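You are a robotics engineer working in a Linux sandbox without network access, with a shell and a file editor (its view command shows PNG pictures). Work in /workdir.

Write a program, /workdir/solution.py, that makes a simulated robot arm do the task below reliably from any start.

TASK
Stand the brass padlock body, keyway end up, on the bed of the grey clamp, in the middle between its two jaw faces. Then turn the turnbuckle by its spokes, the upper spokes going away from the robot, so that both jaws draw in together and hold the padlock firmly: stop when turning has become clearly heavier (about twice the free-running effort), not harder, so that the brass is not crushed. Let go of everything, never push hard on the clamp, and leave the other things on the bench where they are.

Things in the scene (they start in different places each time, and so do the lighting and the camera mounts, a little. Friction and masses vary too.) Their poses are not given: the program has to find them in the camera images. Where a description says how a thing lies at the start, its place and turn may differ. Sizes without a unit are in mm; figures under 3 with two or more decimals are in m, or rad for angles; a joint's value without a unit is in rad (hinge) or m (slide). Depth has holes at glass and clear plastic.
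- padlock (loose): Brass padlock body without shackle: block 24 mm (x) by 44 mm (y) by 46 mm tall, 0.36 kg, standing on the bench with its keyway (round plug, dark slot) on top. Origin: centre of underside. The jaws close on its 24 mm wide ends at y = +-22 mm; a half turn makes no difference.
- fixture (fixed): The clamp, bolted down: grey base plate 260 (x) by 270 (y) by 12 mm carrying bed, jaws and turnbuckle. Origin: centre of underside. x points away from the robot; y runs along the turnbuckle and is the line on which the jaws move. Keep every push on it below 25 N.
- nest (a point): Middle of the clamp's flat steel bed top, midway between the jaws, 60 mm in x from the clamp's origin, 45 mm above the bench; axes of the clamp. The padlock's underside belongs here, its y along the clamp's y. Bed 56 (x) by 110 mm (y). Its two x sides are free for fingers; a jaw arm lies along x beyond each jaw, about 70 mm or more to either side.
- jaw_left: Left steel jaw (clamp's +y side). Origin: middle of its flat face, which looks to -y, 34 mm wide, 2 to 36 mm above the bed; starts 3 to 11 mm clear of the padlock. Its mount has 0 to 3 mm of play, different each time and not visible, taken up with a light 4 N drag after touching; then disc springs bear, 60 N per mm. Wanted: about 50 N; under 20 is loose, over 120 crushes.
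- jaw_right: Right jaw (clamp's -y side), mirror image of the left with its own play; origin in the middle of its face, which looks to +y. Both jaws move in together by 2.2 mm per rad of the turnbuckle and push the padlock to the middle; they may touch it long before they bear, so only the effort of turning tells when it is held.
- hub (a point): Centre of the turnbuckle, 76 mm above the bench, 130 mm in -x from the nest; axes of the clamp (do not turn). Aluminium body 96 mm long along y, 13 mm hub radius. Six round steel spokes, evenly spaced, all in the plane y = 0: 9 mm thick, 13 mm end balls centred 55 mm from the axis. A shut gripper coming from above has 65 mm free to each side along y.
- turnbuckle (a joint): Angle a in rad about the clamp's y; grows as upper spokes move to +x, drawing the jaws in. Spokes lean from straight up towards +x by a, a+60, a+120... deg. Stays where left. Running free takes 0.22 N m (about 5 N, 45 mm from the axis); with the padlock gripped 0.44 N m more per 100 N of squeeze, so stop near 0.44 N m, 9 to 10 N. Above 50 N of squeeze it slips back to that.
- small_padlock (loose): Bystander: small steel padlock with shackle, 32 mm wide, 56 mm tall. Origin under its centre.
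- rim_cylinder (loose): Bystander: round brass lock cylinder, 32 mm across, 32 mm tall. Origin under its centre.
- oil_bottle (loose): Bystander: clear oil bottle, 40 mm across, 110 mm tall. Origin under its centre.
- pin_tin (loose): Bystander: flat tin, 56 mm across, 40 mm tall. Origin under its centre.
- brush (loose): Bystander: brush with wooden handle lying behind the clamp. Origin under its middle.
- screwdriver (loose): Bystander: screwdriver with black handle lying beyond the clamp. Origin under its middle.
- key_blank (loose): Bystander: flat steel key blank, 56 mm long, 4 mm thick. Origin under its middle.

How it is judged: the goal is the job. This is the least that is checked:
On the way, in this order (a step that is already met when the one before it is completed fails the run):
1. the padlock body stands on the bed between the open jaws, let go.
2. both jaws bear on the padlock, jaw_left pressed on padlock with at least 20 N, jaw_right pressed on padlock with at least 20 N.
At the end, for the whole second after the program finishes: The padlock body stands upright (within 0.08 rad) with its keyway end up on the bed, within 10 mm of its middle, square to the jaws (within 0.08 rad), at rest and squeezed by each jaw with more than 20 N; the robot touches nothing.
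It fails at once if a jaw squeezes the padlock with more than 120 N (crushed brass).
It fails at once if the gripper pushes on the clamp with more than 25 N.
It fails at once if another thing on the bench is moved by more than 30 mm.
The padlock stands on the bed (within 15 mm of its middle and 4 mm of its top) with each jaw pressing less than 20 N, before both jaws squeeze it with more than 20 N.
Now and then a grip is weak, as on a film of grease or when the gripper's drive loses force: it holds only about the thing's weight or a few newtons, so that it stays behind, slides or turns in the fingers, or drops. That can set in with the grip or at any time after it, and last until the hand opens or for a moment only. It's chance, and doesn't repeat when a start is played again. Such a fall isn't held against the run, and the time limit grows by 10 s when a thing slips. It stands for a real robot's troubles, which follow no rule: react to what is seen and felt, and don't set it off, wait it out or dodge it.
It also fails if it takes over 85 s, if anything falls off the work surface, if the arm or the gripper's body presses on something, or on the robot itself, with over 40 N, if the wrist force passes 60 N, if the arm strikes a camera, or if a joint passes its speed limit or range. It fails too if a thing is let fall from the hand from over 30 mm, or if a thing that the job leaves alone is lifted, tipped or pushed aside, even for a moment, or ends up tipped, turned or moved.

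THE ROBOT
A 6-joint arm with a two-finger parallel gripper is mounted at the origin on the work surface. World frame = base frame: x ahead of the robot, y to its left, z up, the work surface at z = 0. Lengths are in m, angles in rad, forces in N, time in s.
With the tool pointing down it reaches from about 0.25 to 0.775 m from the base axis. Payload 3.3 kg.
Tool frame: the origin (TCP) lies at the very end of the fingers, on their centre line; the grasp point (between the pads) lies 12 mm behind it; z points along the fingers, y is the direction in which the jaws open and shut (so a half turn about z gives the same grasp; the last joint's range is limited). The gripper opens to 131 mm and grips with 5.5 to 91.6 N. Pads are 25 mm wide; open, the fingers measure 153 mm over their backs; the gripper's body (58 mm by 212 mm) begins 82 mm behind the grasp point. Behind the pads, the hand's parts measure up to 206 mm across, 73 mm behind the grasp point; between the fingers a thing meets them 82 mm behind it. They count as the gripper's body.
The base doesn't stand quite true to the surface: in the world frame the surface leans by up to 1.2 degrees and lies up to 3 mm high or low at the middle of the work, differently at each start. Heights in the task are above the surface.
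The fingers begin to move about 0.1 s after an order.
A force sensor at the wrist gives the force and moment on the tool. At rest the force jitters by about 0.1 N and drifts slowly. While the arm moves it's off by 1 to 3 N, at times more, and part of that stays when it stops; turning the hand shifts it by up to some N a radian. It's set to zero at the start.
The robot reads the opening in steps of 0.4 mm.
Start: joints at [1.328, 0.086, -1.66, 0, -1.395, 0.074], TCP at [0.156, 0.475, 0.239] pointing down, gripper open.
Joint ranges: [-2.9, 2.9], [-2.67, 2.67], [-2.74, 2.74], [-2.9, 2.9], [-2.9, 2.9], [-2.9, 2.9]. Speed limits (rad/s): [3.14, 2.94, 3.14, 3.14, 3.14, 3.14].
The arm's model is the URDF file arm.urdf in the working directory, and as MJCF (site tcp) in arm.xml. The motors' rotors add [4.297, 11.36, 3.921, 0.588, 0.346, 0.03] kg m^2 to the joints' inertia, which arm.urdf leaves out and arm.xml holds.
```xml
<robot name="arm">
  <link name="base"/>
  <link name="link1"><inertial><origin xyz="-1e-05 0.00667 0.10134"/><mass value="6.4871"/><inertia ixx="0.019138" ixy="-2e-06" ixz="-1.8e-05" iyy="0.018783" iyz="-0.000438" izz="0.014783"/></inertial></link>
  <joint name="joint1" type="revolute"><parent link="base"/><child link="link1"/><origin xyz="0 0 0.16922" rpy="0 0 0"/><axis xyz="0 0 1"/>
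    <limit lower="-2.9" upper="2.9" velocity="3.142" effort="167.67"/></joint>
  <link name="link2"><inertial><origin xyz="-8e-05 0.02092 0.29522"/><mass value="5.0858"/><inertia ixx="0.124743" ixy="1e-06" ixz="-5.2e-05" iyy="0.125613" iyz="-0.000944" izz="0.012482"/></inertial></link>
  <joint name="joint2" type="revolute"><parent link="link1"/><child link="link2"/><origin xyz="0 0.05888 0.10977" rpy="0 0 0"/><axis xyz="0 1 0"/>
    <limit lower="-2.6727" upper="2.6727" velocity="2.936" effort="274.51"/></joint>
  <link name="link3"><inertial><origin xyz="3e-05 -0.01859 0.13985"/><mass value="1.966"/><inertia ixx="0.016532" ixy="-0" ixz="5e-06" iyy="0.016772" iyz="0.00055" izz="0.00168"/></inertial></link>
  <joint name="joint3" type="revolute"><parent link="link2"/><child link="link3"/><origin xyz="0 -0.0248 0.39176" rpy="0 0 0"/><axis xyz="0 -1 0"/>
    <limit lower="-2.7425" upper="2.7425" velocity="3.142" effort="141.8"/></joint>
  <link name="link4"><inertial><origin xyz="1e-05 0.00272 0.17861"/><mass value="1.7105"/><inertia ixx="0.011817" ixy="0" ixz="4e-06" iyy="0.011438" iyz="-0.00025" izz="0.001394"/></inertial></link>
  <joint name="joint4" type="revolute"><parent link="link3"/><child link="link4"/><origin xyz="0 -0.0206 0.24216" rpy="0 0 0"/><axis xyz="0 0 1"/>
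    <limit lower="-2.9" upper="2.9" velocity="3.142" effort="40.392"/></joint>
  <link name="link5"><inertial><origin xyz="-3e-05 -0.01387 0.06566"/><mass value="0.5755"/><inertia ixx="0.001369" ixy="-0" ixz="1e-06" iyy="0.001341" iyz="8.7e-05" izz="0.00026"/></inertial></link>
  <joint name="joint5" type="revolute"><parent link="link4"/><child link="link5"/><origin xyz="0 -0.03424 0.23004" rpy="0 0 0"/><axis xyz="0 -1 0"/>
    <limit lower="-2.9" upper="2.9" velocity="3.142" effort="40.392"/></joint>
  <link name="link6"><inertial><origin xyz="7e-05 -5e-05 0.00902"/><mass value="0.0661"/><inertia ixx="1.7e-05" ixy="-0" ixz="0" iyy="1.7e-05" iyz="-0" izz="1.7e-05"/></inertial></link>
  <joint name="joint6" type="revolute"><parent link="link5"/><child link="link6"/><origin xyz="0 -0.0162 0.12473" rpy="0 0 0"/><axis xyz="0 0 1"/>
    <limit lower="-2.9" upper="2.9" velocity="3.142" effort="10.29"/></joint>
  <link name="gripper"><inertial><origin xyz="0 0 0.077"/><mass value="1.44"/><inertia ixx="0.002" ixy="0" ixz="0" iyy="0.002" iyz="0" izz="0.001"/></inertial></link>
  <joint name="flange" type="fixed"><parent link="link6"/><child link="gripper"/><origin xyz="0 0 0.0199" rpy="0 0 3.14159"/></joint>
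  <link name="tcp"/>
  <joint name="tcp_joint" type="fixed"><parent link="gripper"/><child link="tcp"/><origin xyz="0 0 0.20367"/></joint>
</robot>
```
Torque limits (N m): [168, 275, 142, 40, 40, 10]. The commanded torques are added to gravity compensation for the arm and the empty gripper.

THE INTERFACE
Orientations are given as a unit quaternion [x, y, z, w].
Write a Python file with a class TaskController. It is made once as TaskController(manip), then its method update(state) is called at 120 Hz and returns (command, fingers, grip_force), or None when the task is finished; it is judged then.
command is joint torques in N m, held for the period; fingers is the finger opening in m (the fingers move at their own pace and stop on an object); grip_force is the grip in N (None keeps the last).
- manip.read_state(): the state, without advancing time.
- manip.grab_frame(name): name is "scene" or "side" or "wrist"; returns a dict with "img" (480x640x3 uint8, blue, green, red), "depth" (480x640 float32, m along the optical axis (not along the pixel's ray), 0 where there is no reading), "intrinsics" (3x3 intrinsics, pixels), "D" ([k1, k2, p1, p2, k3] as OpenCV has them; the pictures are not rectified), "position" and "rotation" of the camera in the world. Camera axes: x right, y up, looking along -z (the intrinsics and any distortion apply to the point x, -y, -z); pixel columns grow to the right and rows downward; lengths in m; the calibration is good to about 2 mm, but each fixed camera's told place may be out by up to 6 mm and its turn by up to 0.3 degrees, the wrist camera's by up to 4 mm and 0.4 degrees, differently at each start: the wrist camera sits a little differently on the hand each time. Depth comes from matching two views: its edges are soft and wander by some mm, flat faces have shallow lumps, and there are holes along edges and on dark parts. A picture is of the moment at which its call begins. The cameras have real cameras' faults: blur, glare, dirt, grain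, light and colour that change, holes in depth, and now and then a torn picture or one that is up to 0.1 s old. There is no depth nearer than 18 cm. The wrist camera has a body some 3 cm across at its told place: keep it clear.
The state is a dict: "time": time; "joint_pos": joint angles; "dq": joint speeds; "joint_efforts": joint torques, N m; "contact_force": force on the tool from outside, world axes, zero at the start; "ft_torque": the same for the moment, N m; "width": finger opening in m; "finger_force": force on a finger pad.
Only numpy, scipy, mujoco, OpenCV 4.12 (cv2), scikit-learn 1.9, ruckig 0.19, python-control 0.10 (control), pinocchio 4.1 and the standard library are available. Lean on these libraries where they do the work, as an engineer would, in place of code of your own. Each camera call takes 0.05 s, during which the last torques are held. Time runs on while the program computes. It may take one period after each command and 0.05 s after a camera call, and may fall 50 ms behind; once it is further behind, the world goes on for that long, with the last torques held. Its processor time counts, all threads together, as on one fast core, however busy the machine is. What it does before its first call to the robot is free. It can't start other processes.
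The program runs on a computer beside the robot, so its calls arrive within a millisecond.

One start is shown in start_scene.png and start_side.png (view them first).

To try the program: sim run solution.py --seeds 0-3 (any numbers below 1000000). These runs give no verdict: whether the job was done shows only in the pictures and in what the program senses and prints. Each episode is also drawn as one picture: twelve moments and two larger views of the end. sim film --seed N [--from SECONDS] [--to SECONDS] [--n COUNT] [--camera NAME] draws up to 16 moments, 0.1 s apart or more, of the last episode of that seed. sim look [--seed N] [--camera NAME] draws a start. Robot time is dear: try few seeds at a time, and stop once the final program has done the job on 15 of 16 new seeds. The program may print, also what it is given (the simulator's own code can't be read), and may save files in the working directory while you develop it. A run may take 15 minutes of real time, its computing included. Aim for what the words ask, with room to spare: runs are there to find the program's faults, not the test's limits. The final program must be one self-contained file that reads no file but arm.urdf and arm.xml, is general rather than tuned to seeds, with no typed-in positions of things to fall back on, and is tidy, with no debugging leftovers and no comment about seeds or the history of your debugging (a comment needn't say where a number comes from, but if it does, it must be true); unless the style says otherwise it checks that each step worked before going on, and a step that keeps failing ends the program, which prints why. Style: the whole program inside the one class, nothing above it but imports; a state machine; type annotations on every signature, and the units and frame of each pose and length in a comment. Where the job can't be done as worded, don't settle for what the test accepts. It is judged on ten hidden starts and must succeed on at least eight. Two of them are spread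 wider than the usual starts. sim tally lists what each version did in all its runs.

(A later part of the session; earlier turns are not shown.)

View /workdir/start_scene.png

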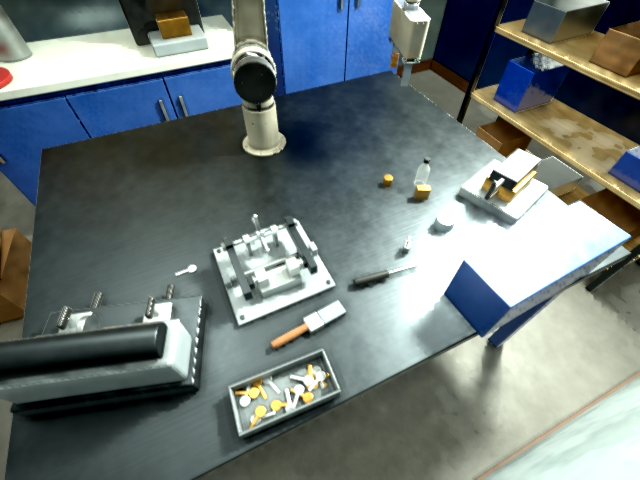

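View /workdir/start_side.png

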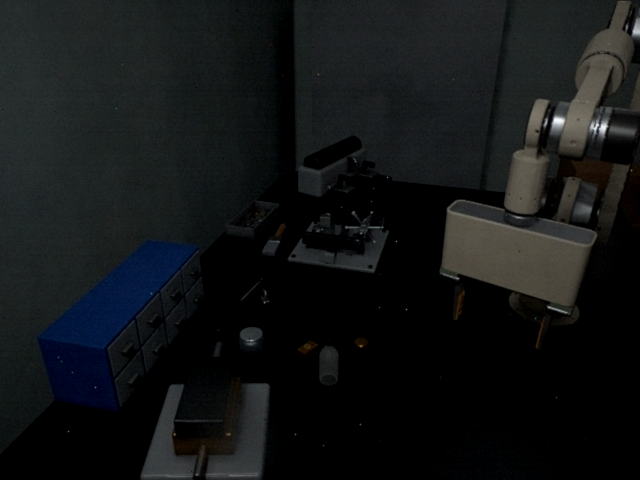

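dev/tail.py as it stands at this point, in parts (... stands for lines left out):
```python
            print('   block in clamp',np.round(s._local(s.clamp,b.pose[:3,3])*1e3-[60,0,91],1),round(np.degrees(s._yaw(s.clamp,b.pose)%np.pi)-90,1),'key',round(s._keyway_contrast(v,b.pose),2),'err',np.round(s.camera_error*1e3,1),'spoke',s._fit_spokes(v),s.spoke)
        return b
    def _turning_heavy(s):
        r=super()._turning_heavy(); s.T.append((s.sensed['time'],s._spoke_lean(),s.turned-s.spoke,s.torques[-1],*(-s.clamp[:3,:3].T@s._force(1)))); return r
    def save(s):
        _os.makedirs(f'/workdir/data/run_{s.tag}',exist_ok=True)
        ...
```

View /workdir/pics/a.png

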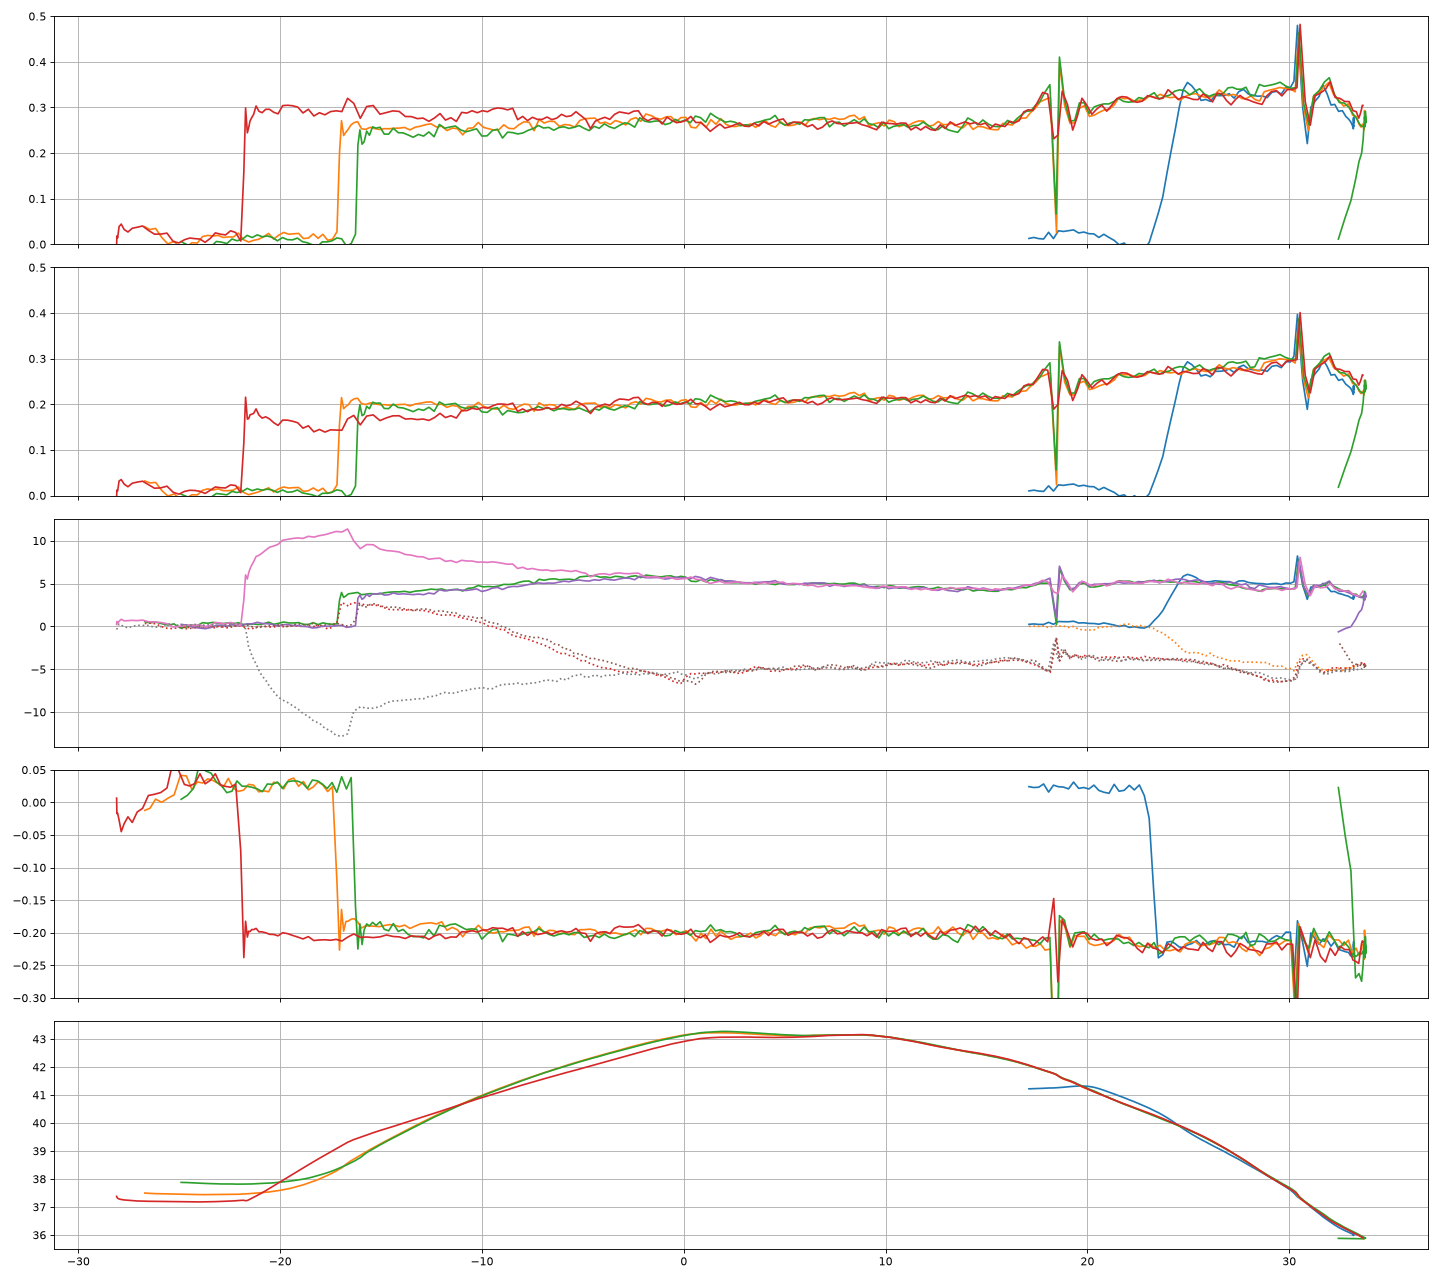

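```bash
cd /workdir; cat > dev/edit1.py <<'E'
import re
s=open('/workdir/solution.py').read()
def method(name,new):
    global s
    m=re.search(rf'^    def {name}\(.*?(?=^    def |^    # ---|\Z)',s,re.S|re.M); assert m,name
    s=s[:m.start()]+(new.strip('\n')+'\n\n' if new else '')+s[m.end():]
def rep(a,b):
    global s
    assert s.count(a)==1,(s.count(a),a); s=s.replace(a,b)
E
cat > dev/e2.py <<'E'
exec(open('/workdir/dev/edit1.py').read())
rep("from collections.abc import Callable, Generator\n","from collections.abc import Callable, Generator, Iterator\nfrom itertools import product\n")
rep("""    A lost or badly placed padlock leads back to find_padlock, and a fallen one
    through stand_up. A state entered too often ends the program.""","""    A lost or badly placed padlock leads back to find_padlock, a fallen one
    through stand_up, and one that will not go between the jaws through
    put_back. A state entered too often ends the program.""")
rep('''"stand_up": 4, "carry": 5, "set_down": 7, "check_seat": 7,
                    "turn": 12, "check_hold": 3}''','''"stand_up": 4, "carry": 5, "set_down": 8, "put_back": 3, "check_seat": 7,
                    "turn": 12, "check_hold": 3}''')
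rep("    FINGER_THICKNESS = 0.011\n","    FINGER_THICKNESS, TIP_THICKNESS = 0.011, 0.009\n    SENSOR_HEIGHT = 0.204\n")
rep("    WEIGHT = 3.5  # N\n","    WEIGHT = 3.5  # N\n    KEYWAY_CONTRAST = 0.12  # see _keyway_contrast\n")
rep("    TRAVEL_HEIGHT = 0.165\n","""    TRAVEL_HEIGHT = 0.165

    # Height maps of the bench; m, bench frame.
    MAP_CORNER, MAP_SIZE = np.array([0.1, -0.65]), np.array([0.85, 1.35])
    MAP_CELL = 0.003
""")
a=s.index("    PUSH_RADIUS = "); b=s.index("    def __init__")
s=s[:a]+'''    PUSH_RADIUS = 0.044  # m from the hub's axis to the fingertip
    STROKE_END = np.radians(30)  # rad, lean of the spoke at the end of a stroke
    STROKE_SPEED = 0.55  # rad/s
    STANDOFF = 0.14  # rad behind the spoke at the start of a stroke
    GIVE_RATE, GIVE_LIMIT = 0.002, 0.003  # m/s per N along the spoke, and m at most
    FREE_TORQUE = 0.27  # N m, running free at the stroke's speed
    SQUEEZE_TORQUE = 0.21  # N m more for the wanted 50 N, less what braking adds
    PUSH_LIMIT = 15.0  # N

'''+s[b:]
rep('''        self.forces = deque([np.zeros(3)], maxlen=24)  # N, world frame
        self.tare = np.zeros(3)  # N, world frame
''','''        self.wrenches = deque([np.zeros(6)], maxlen=24)  # N and N m, world frame
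        self.tare = np.zeros(6)  # N and N m, world frame
        self.pad_forces = deque([0.0], maxlen=12)  # N
''')
rep("deque(maxlen=10)  # N m","deque(maxlen=9)  # N m")
rep("        self.surroundings = np.empty((0, 3))  # m, points in the world frame\n","        self.obstacles = np.zeros((self.MAP_SIZE / self.MAP_CELL).astype(int), np.float32)  # m, height map\n        self.home: np.ndarray | None = None  # pose of the padlock's top as first found, world frame\n")
rep('''        self.forces.append(np.array(state["contact_force"]))
''','''        self.wrenches.append(np.append(state["contact_force"], state["ft_torque"]))
        self.pad_forces.append(state["finger_force"])
''')
rep('''                self._note_surroundings(view, block)
                upright = not block.flat and (block.keyway_up or not self.maybe_fallen)
                return "pick" if upright else "stand_up"
''','''                self.home = block.pose if self.home is None else self.home
                self._map_obstacles(view, block)
                if self._is_seated(block, 0.005, 0.12):
                    return "check_seat"
                return "pick" if self._is_upright(block) else "stand_up"
''')
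method("_state_pick",'''
    def _state_pick(self) -> Step:
        """Grips the padlock by its broad faces and lifts it."""
        top = self.padlock.pose  # middle of its top, x along its length; world frame
        for depth, margin in product((0.022, 0.015), (0.026, 0.012)):  # m below the top, m of spare opening
            grasp = self._nearer_way(self._pose(top, 0, 0, -depth, 0))
            if self._is_clear(grasp, self.THICKNESS + margin):
                break
        else:
            return self._failed("there is no room to grip the padlock", "stand_up")
        self.grasp_height, self.aim = self.TALLNESS - depth, 0.0
        if not (yield from self._take(grasp, self.THICKNESS, margin)):
            return (yield from self._lose_padlock("the padlock did not come up with the hand"))
        return "carry"
''')
method("_state_carry",'''
    def _state_carry(self) -> Step:
        """Carries the padlock to above the nest."""
        above = self._nearer_way(self._pose(self.clamp, self.NEST_X, 0, self.TRAVEL_HEIGHT, np.pi / 2))
        arrived = yield from self._move([above], 0.25, 0.7, self._carry_upset)
        if self._dropped():
            return (yield from self._lose_padlock("the padlock slipped out on the way"))
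        return "set_down" if arrived else self._failed("the way to the nest is blocked", "put_back")
''')
method("_state_set_down",'''
    def _state_set_down(self) -> Step:
        """Lowers the padlock between the jaws until the bed takes its weight."""
        yaw = self._yaw(self.clamp, self._hand())  # rad, clamp frame
        seat = self._pose(self.clamp, self.NEST_X, self.aim, self.BED_TOP + self.grasp_height, yaw)
        jaws = self.JAW_TOP - self.BED_TOP  # m above the seat
        height = yield from self._lower(seat, jaws + self.grasp_height)
        if self._dropped():
            return (yield from self._lose_padlock("the padlock slipped out above the bed"))
        if height is None:
            return self._failed("the bed was not felt under the padlock", "put_back")
        if height > jaws - 0.012:
            yield from self._wait(0.15)
            aim = self.aim - np.copysign(0.0025, self._contact_side())  # m, clamp frame's y
            if abs(aim) > 0.006 or abs(aim) < abs(self.aim):
                return self._failed("the padlock does not go between the jaws", "put_back")
            self.aim = aim
            yield from self._move([self._raised(self._hand(), 0.006)], 0.05, 0.5)
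            return self._failed("the padlock met a jaw", "set_down")
        yield from self._release()
        self.maybe_fallen = abs(height) > 0.004
        return "check_seat"

    def _state_put_back(self) -> Step:
        """Stands the padlock where it came from, to grip it afresh."""
        yield from self._rise(self.TRAVEL_HEIGHT)
        seat = self._nearer_way(self._pose(self.home, 0, 0, self.grasp_height - self.TALLNESS, 0))
        return (yield from self._put_on_bench(seat))
''')
method("_state_turn",'''
    def _state_turn(self) -> Step:
        """Pushes one spoke over the top with the back of the shut fingers."""
        self.opening = 0.0
        yaw = self._yaw(self.clamp, self._hand())  # rad, clamp frame
        first = self.spoke - self.STANDOFF  # rad
        start = self._push_pose(first, yaw)
        clear = self.HUB[2] + self.SPOKE_LENGTH + self.BALL_RADIUS + 0.010  # m, bench frame
        arrived = yield from self._move([self._at_height(start, clear)], 0.25, 1.5, self._bumped)
        yield from self._fingers_settled()
        if not (arrived and (yield from self._move([start], 0.055, 0.8, self._touched))):
            return self._failed("the fingers came down on a spoke", "check_seat")
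        yield from self._zero_force(0.2)

        yield from self._stroke(first, yaw)
        lean, torque = self._spoke_lean(), self.peak_torque
        self.turned += max(0.0, lean - self.spoke)
        self.spoke = lean - self.SPOKE_STEP
        back = self._hand()
        back[:3, 3] -= 0.007 * self.clamp[:3, 0]
        yield from self._move([back], 0.08, 1.0)
        yield from self._rise(clear)

        if torque > self._free_torque() + self.SQUEEZE_TORQUE:
            self._report(f"turned {self.turned:.2f} rad; the effort rose from "
                         f"{self._free_torque():.2f} to {torque:.2f} N m")
            return "check_hold"
        if torque < self.FREE_TORQUE / 2 or lean < self.STROKE_END - 0.1:
            return self._failed("the spoke did not turn as it should", "check_seat")
        if self.jaw_face - self.JAW_TRAVEL * self.turned < self.LENGTH / 2 - 0.007:
            return self._failed("turning never became heavier", "give_up")
        return "turn"
''')
rep("        self.leads: list[np.ndarray]","        self.peak_torque = 0.0  # N m, in the latest stroke\n        self.leads: list[np.ndarray]")
method("_state_stand_up",'''
    def _state_stand_up(self) -> Step:
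        """Rolls a fallen padlock a quarter turn towards upright, or first moves it to where there is room."""
        block = self.padlock
        heading = 0.0 if self._is_upright(block) else (yield from self._find_keyway(block))
        if heading is None:
            return self._failed("the fallen padlock's keyway is not to be seen", "find_padlock")
        for grasp, width, seat in self._regrips(block, heading):
            poses = [self._at_height(grasp, self.TRAVEL_HEIGHT), grasp,
                     self._at_height(grasp, self.TRAVEL_HEIGHT), self._at_height(seat, self.TRAVEL_HEIGHT), seat]
            if self._plan(poses, self.joints) is not None:
                break
        else:
            return self._failed("the padlock lies where the hand cannot get at it", "give_up")
        self._report("standing the padlock up")
        if not (yield from self._take(grasp, width, 0.016)):
            return (yield from self._lose_padlock("the fallen padlock did not come up with the hand"))
        return (yield from self._put_on_bench(seat))
''')
method("_take",'''
    def _take(self, grasp: np.ndarray, width: float, margin: float) -> Motion:
        """Grips at a hand pose (world frame) and lifts; True if the padlock is then in the hand.

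        Width is the padlock's between the fingers and margin the spare opening, in m.
        """
        self.opening, self.grasp_width = width + margin, width
        above = self._at_height(grasp, self.TRAVEL_HEIGHT)
        if not (yield from self._travel(above)):
            return False
        yield from self._fingers_settled()
        yield from self._zero_force(0.05)
        for goal, speed, stop in ((self._raised(grasp, 0.035), 0.25, self._bumped), (grasp, 0.05, self._touched)):
            if not (yield from self._move([goal], speed, 0.8, stop)):
                return False
        self.opening = 0.0
        yield from self._fingers_settled()
        if abs(self.sensed["width"] - width) > 0.004:
            return False
        yield from self._move([above], 0.2, 0.6, self._dropped)
        return not self._dropped()
''')
method("_lower",'''
    def _lower(self, seat: np.ndarray, free: float) -> Generator[None, None, float | None]:
        """Lowers the padlock towards a hand pose (world frame), feeling its way below a free height (m).

        Returns how far above that pose (m) it touched down, None if it did not.
        """
        if (self._hand()[:3, 3] - seat[:3, 3]) @ self.bench[:3, 2] > free:
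            yield from self._move([self._raised(seat, free)], 0.2, 0.7, self._carry_upset)
        yield from self._zero_force(0.15)
        for height, speed in ((0.005, 0.025), (-0.009, 0.010)):  # m above the seat, m/s
            if not (yield from self._move([self._raised(seat, height)], speed, 0.3, self._landed)):
                yield from self._wait(0.1)
                return float((self._hand()[:3, 3] - seat[:3, 3]) @ self.bench[:3, 2])
        return None

    def _put_on_bench(self, seat: np.ndarray) -> Step:
        """Takes the padlock to a hand pose (world frame), lets go and starts the search there."""
        arrived = yield from self._move([self._at_height(seat, self.TRAVEL_HEIGHT)], 0.25, 0.7, self._carry_upset)
        height = (yield from self._lower(seat, 0.025)) if arrived else None
        if height is None and not self._dropped():
            return self._failed("the padlock cannot be put down", "give_up")
        return (yield from self._lose_padlock("the padlock is out of the hand, to be gripped afresh"))
''')
method("_release",'''
    def _release(self) -> Action:
        """Lets go and raises the hand clear."""
        self.opening = self.grasp_width + 0.018
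        yield from self._fingers_settled()
        yield from self._rise(self.PADLOCK_VIEW_HEIGHT)
''')
method("_lose_padlock",'''
    def _lose_padlock(self, why: str) -> Step:
        """Opens the hand, withdraws and starts the search below it."""
        self.leads = [self._at_height(self._hand(), self.TALLNESS)[:3, 3]]
        self.maybe_fallen = True
        yield from self._release()
        return self._failed(why, "find_padlock")

    def _find_keyway(self, block: SimpleNamespace) -> Generator[None, None, float | None]:
        """Heading (rad, in the block's pose) of the side that has the keyway, seen from aslant.

        A block on its edge with no keyway on either end is upside down, and any end will do.
        """
        to_base = self._local(block.pose, np.zeros(3))  # m, block's frame
        slant = -np.copysign(np.pi / 4, to_base[0] * to_base[1]) if block.flat else 0.0  # rad
        sides = (-np.pi / 4, np.pi / 4) if block.flat else (0.0,)  # rad from the line of sight
        height = self.PADLOCK_VIEW_HEIGHT - self._local(self.bench, block.pose[:3, 3])[2]  # m above its top
        for way in (slant, slant + np.pi):
            for reach in (0.22, 0.16, 0.12):  # m to the side of the block
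                over = self._pose(block.pose, reach * np.cos(way), reach * np.sin(way), height, way + np.pi / 2)
                viewpoint = self._viewpoint(self._nearer_way(over))
                if 0.28 < np.hypot(*viewpoint[:2, 3]) < 0.76:
                    break
            arrived = yield from self._travel(viewpoint)
            view = (yield from self._look("wrist")) if arrived else None
            if view is None:
                return None
            contrast, heading = max((self._side_contrast(view, block, way + side), way + side) for side in sides)
            if contrast > self.KEYWAY_CONTRAST:
                return heading
        return None if block.flat else 0.0

    def _regrips(self, block: SimpleNamespace, heading: float) -> Iterator[tuple[np.ndarray, float, np.ndarray]]:
        """Ways to move the block, the best first: grasp pose, width gripped (m), set-down pose; world frame.

        Gripped with the hand leaning 45 degrees towards the keyway's heading (rad)
        and set down with it leaning the other way, the block ends keyway up.
        Failing that, it is gripped from above and moved as it lies.
        """
        tallness = self.THICKNESS if block.flat else self.TALLNESS  # m
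        across = self.LENGTH if block.flat else self.THICKNESS  # m
        middle = self._pose(block.pose, 0, 0, -tallness / 2, heading)
        # Grasp pose, width, and the hand's pitch and the TCP's height (bench frame) at set-down.
        grips = [(self._pose(middle, -0.006, 0, 0.003, yaw, pitch), across, -pitch, self.TALLNESS / 2 - 0.006)
                 for yaw, pitch in ((0, np.pi / 4), (np.pi, -np.pi / 4)) if not self._is_upright(block)]
        grips += [(self._nearer_way(self._pose(block.pose, 0, 0, -0.014, yaw)), width, 0.0, tallness - 0.014)
                  for yaw, width in ((0, block.size[1]), (np.pi / 2, block.size[0]))]
        here, home = (self._local(self.bench, pose[:3, 3])[:2] for pose in (block.pose, self.home))
        shifts = sorted(product((0, -0.05, 0.05), repeat=2), key=np.linalg.norm)  # m
        for grasp, width, pitch, height in grips:
            if not self._is_clear(grasp, width + 0.016):
                continue
            places = ([here] if pitch else []) + [home + shift for shift in shifts]  # m, bench frame
            for place, turn in product(places, np.radians([0, 45, -45, 90, -90, 135, -135, 180])):
                yaw = (self._yaw(self.bench, grasp) if pitch else np.arctan2(place[1], place[0]) + np.pi / 2) + turn
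                upright = self._pose(self.bench, *place, 0.006, yaw)
                seat = self._pose(self.bench, *place, height, yaw, pitch)
                if self._is_clear(seat, width + 0.03) and self._is_free(upright):
                    yield grasp, width, seat

    def _is_upright(self, block: SimpleNamespace) -> bool:
        return not block.flat and (block.keyway_up or not self.maybe_fallen)
''')
rep("""        return bool(not block.flat and (block.keyway_up or not self.maybe_fallen)
                    and np.hypot(top[0] - self.NEST_X, top[1]) < shift and abs(skew) < turn
                    and abs(top[2] - self.BED_TOP - self.TALLNESS) < 0.005)""","""        return bool(self._is_upright(block) and np.hypot(top[0] - self.NEST_X, top[1]) < shift
                    and abs(skew) < turn and abs(top[2] - self.BED_TOP - self.TALLNESS) < 0.005)""")
method("_note_surroundings",'''
    def _map_obstacles(self, view: SimpleNamespace, block: SimpleNamespace) -> None:
        """Renews the map of obstacles with what a view shows, less the block."""
        height = np.where(view.valid, view.points[..., 2], 0).astype(np.float32)
        solid = view.valid & (cv2.morphologyEx(height, cv2.MORPH_GRADIENT, np.ones((3, 3))) < 0.012)
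        points = view.points[solid]  # m, the view's bench frame
        local = self._local(block.pose, self._world(view.bench, points))
        points[np.all(np.abs(local[:, :2]) < block.size / 2 + 0.004, axis=1), 2] = 0
        seen = self._height_map(points, self.MAP_CELL)
        # Of a clear bottle only the cap has depth, so tall things are widened lower down.
        bodies = 0.09 * cv2.dilate((seen > 0.1).astype(np.float32), np.ones((9, 9)))
        self.obstacles = np.maximum(np.where(seen < 0, self.obstacles, seen), bodies)

    def _misses_obstacles(self, frame: np.ndarray, boxes: list[tuple[float, float, float, float]]) -> bool:
        """Whether boxes on the z axis of a pose (world frame) lie above the obstacles.

        A box is its half sizes in x and y and its lowest and highest z, in m.
        """
        points = np.hstack([np.mgrid[-dx:dx:complex(0, dx // 0.003 + 2), -dy:dy:complex(0, dy // 0.003 + 2),
                                     low:high:4j].reshape(3, -1) for dx, dy, low, high in boxes]).T
        points = self._world(np.linalg.inv(self.bench) @ frame, points)
        cells = ((points[:, :2] - self.MAP_CORNER) / self.MAP_CELL).T
        below = ndimage.map_coordinates(self.obstacles, cells, order=0)
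        return not np.any((below > 0.005) & (below > points[:, 2]))

    def _is_free(self, place: np.ndarray) -> bool:
        """Whether the padlock and fingers have room at a pose (world frame) just above the bench."""
        return self._misses_obstacles(place, [(0.045, 0.045, 0.0, 0.001)])
''')
method("_is_clear",'''
    def _is_clear(self, hand: np.ndarray, opening: float) -> bool:
        """Whether the hand at a pose (world frame) and opening (m) misses the obstacles, with a margin."""
        backs = opening / 2 + self.FINGER_THICKNESS  # m
        fingers = (0.016, backs + 0.003, -0.003, 0.080)
        carriages = (0.025, backs + 0.032, 0.080, 0.090)
        body = (0.036, 0.113, 0.089, 0.170)
        camera = (0.025, 0.025, -0.025, 0.025)
        return (self._misses_obstacles(hand, [fingers, carriages, body])
                and self._misses_obstacles(self._pose(hand, *self.camera_place, 0), [camera]))
''')
method("_fingertip",'''
    def _fingertip(self, lean: float) -> tuple[float, float, float]:
        """How the finger's back lies on a spoke of a given lean (rad).

        Returns the back's x, the tip's z and the contact's z, in m from the hub
        along the clamp's axes. The ball rolls on the finger's back until, some
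        10 to 20 degrees past upright, the tip's edge takes over on the shaft.
        """
        sin, cos = np.sin(lean), np.cos(lean)
        tip_z = self.PUSH_RADIUS - self.SPOKE_LENGTH * (1 - cos) + self.BALL_RADIUS * lean
        ball_x = self.SPOKE_LENGTH * sin - self.BALL_RADIUS
        shaft_x = (tip_z * sin - self.SPOKE_RADIUS) / cos
        contact_z = np.interp(lean, np.radians([10, 20]), [self.SPOKE_LENGTH * cos, tip_z])
        return min(ball_x, shaft_x), tip_z, contact_z
''')
method("_push_pose",'''
    def _push_pose(self, lean: float, yaw: float) -> np.ndarray:
        """Hand pose (world frame) that touches a spoke from behind; lean and yaw in rad, clamp frame."""
        x, z, _ = self._fingertip(lean)
        return self._pose(self.clamp, self.HUB[0] + x - self.TIP_THICKNESS, 0, self.HUB[2] + z, yaw)

    def _stroke(self, first: float, yaw: float) -> Action:
        """Follows a spoke from a first lean until the stroke ends or turning is heavy; rad, clamp frame.

        The fingertip clings to the spoke and would wedge on it, so it gives way
        up or down to any force along the spoke.
        """
        self.torques.clear()
        self.peak_torque, give = 0.0, 0.0  # N m, m
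        for travel in self._timing((self.STROKE_END - first) * self.SPOKE_LENGTH,
                                   self.STROKE_SPEED * self.SPOKE_LENGTH, 0.4, self._turning_heavy):
            lean = first + travel / self.SPOKE_LENGTH
            outwards = self._force(3) @ self.clamp[:3, :3] @ [np.sin(lean), 0, np.cos(lean)]  # N
            give = np.clip(give + self.GIVE_RATE * outwards * self.DT, -self.GIVE_LIMIT, self.GIVE_LIMIT)
            goal = self._raised(self._push_pose(lean, yaw), give)
            joints = self._solve_joints(self._coordinates(goal), self.joints)
            if joints is None:
                return
            self.joints = joints
            yield
''')
rep("x, z = tip[0] + self.FINGER_THICKNESS, tip[2]","x, z = tip[0] + self.TIP_THICKNESS, tip[2]")
method("_turning_heavy",'''
    def _turning_heavy(self) -> bool:
        """Follows the effort of turning; True when it is time to stop."""
        push = -self._force(1) @ self.clamp[:3, :3]  # N on the spoke, clamp frame
        x, _, z = self._fingertip(self._spoke_lean())
        self.torques.append(push[0] * z - push[2] * x)
        torque = float(np.median(self.torques))
        self.peak_torque = max(self.peak_torque, torque)
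        if min(self.torques) > self.FREE_TORQUE / 2 and len(self.free_torques) < 200:
            self.free_torques.append(torque)
        return bool(torque > self._free_torque() + self.SQUEEZE_TORQUE
                    or np.linalg.norm(self._force(3)) > self.PUSH_LIMIT)
''')
method("_force",'''
    def _wrench(self, periods: int) -> np.ndarray:
        """Force and moment on the tool (N, N m, world frame) less the tare, as a mean over the last periods."""
        return np.mean(list(self.wrenches)[-periods:], axis=0) - self.tare

    def _force(self, periods: int) -> np.ndarray:
        """The force (N, world frame) of _wrench."""
        return self._wrench(periods)[:3]

    def _contact_side(self) -> float:
        """Positive if the held padlock rests on the left jaw, negative if on the right."""
        force, moment = self._wrench(15).reshape(2, 3) @ self.clamp[:3, :3]  # clamp frame
        return float(moment[0] - (self.SENSOR_HEIGHT + self.grasp_height) * force[1])
''')
rep("self.tare + self._force(round","self.tare + self._wrench(round")
rep('''return self.sensed["width"] < self.grasp_width - 0.005''','''return self.sensed["width"] < self.grasp_width - 0.005 or max(self.pad_forces) < 0.05''')
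rep("self.tare = self.forces[-1]","self.tare = self.wrenches[-1]")
method("_height_map",'''
    def _height_map(self, points: np.ndarray, cell: float) -> np.ndarray:
        """Heights of points in cells indexed by x and y, -1 where there are none; m, bench frame."""
        cells = np.rint((points[:, :2] - self.MAP_CORNER) / cell).astype(int)
        heights = np.full((self.MAP_SIZE / cell).astype(int), -1, np.float32)
        keep = np.all((cells >= 0) & (cells < heights.shape), axis=1) & (points[:, 2] < 0.145)
        np.maximum.at(heights, tuple(cells[keep].T), np.maximum(points[keep, 2], 0))
        return heights
''')
rep('''        heights, corner = self._height_map(view, cell)
        heights = cv2.GaussianBlur(np.minimum(heights, self.JAW_TOP), (0, 0), 1)''','''        heights = self._height_map(view.points[view.valid], cell)
        heights = cv2.GaussianBlur(np.clip(heights, 0, self.JAW_TOP), (0, 0), 1)''')
rep("pose = self._pose(view.bench, *(corner + (np.array([row, column]) + half) * cell), 0, yaw)","place = self.MAP_CORNER + (np.array([row, column]) + half) * cell  # m, bench frame\n                pose = self._pose(view.bench, *place, 0, yaw)")
rep("self._keyway_contrast(view, pose) > 0.12","self._keyway_contrast(view, pose) > self.KEYWAY_CONTRAST")
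rep("    # --------------------------------------------------------------------- frames",'''    def _side_contrast(self, view: SimpleNamespace, block: SimpleNamespace, heading: float) -> float:
        """The keyway contrast of the block's side at a heading (rad, in the block's pose)."""
        drop = (self.THICKNESS if block.flat else self.LENGTH) / 2  # m from its top to its middle
        middle = self._pose(block.pose, 0, 0, -drop, heading)
        faces = [self._pose(self._pose(middle, self.TALLNESS / 2 + dx, dy, 0, 0, np.pi / 2),
                            0, 0, 0, np.pi / 2 if block.flat else 0)
                 for dx, dy in product((-0.0015, 0, 0.0015), repeat=2)]
        return max(self._keyway_contrast(view, face) for face in faces)

    # --------------------------------------------------------------------- frames''')
rep("    def _coordinates(self",'''    def _at_height(self, pose: np.ndarray, height: float) -> np.ndarray:
        """A pose (world frame) moved up or down to a height (m, bench frame)."""
        return self._raised(pose, height - self._local(self.bench, pose[:3, 3])[2])

    def _coordinates(self''')
method("_move",'''
    def _timing(self, length: float, speed: float, acceleration: float,
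                stop: Callable[[], bool] | None) -> Iterator[float]:
        """Distance (m) along a path for each period, in m/s and m/s^2; brakes early if stop says so."""
        order, output = ruckig.InputParameter(1), ruckig.OutputParameter(1)
        order.target_position, order.max_velocity = [length], [speed]
        order.max_acceleration, order.max_jerk = [acceleration], [12 * acceleration]
        timing, result = ruckig.Ruckig(1, self.DT), ruckig.Result.Working
        self.braked = False
        while result == ruckig.Result.Working:
            if not self.braked and stop is not None and stop():
                self.braked = True
                order.control_interface = ruckig.ControlInterface.Velocity
                order.max_acceleration, order.max_jerk = [2.0], [80.0]
            result = timing.update(order, output)
            output.pass_to_input(order)
            yield output.new_position[0]

    def _move(self, poses: list[np.ndarray], speed: float, acceleration: float,
              stop: Callable[[], bool] | None = None) -> Motion:
        """Moves through hand poses (world frame) in m/s and m/s^2, braking early if stop says so."""
        path = self._plan(poses, self.joints)
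        if path is None:
            self._report("a pose is out of the arm's reach")
            return False
        speed = min(speed, self.JOINT_SPEED / max(np.abs(path(path.x, 1)).max(), 1e-3))
        for distance in self._timing(path.x[-1], speed, acceleration, stop):
            self.joints = path(distance)
            yield
        return not self.braked
''')
rep("        self.resting = False\n        self.opening","        self.resting = False  # for a picture\n        self.braked = False  # whether the latest move was cut short\n        self.opening")
open('/workdir/solution.py','w').write(s)
E
python dev/e2.py; sed -i 's/s._force(1)))); return r/s._force(1)))); return r/' dev/tail.py; dev/go.sh 1; cd dev; python pl.py 1
```

View /workdir/pics/a.png

```text
seed 1: ran (40.64 s, 0.24 s of it while the program computed)
  peaks (forces smoothed over 0.04 s; joint_speed as a share of its limit): {'wrist_N': 8.57, 'joint_speed': 0.73}
  printed:
    LOG 18042801_6400
      4.8 s: clamp found, jaws 54.8 mm apart
       block in clamp [ 1.  -0.1 -0. ] 1.8 key 0.28 err [-2.2  2.6 -0. ] spoke 0.40027716962593257 0.0
     38.0 s: turned 3.74 rad; the effort rose from 0.25 to 0.46 N m
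       block in clamp [ 1.1  0.6 -0.1] 0.3 key 0.26 err [-2.2  2.6 -0. ] spoke -0.04153184251698567 -1.0911121056997766
     39.1 s: the padlock is held
        survey@0.0 measure_clamp@0.3 find_padlock@4.8 pick@6.2 carry@10.2 set_down@12.2 check_seat@16.8 turn@17.7 turn@20.6 turn@25.2 turn@29.9 turn@34.5 check_hold@38.0 done@39.1
seed 1 drawn, picture: /workdir/pics/film_9_1.png
1 run
```

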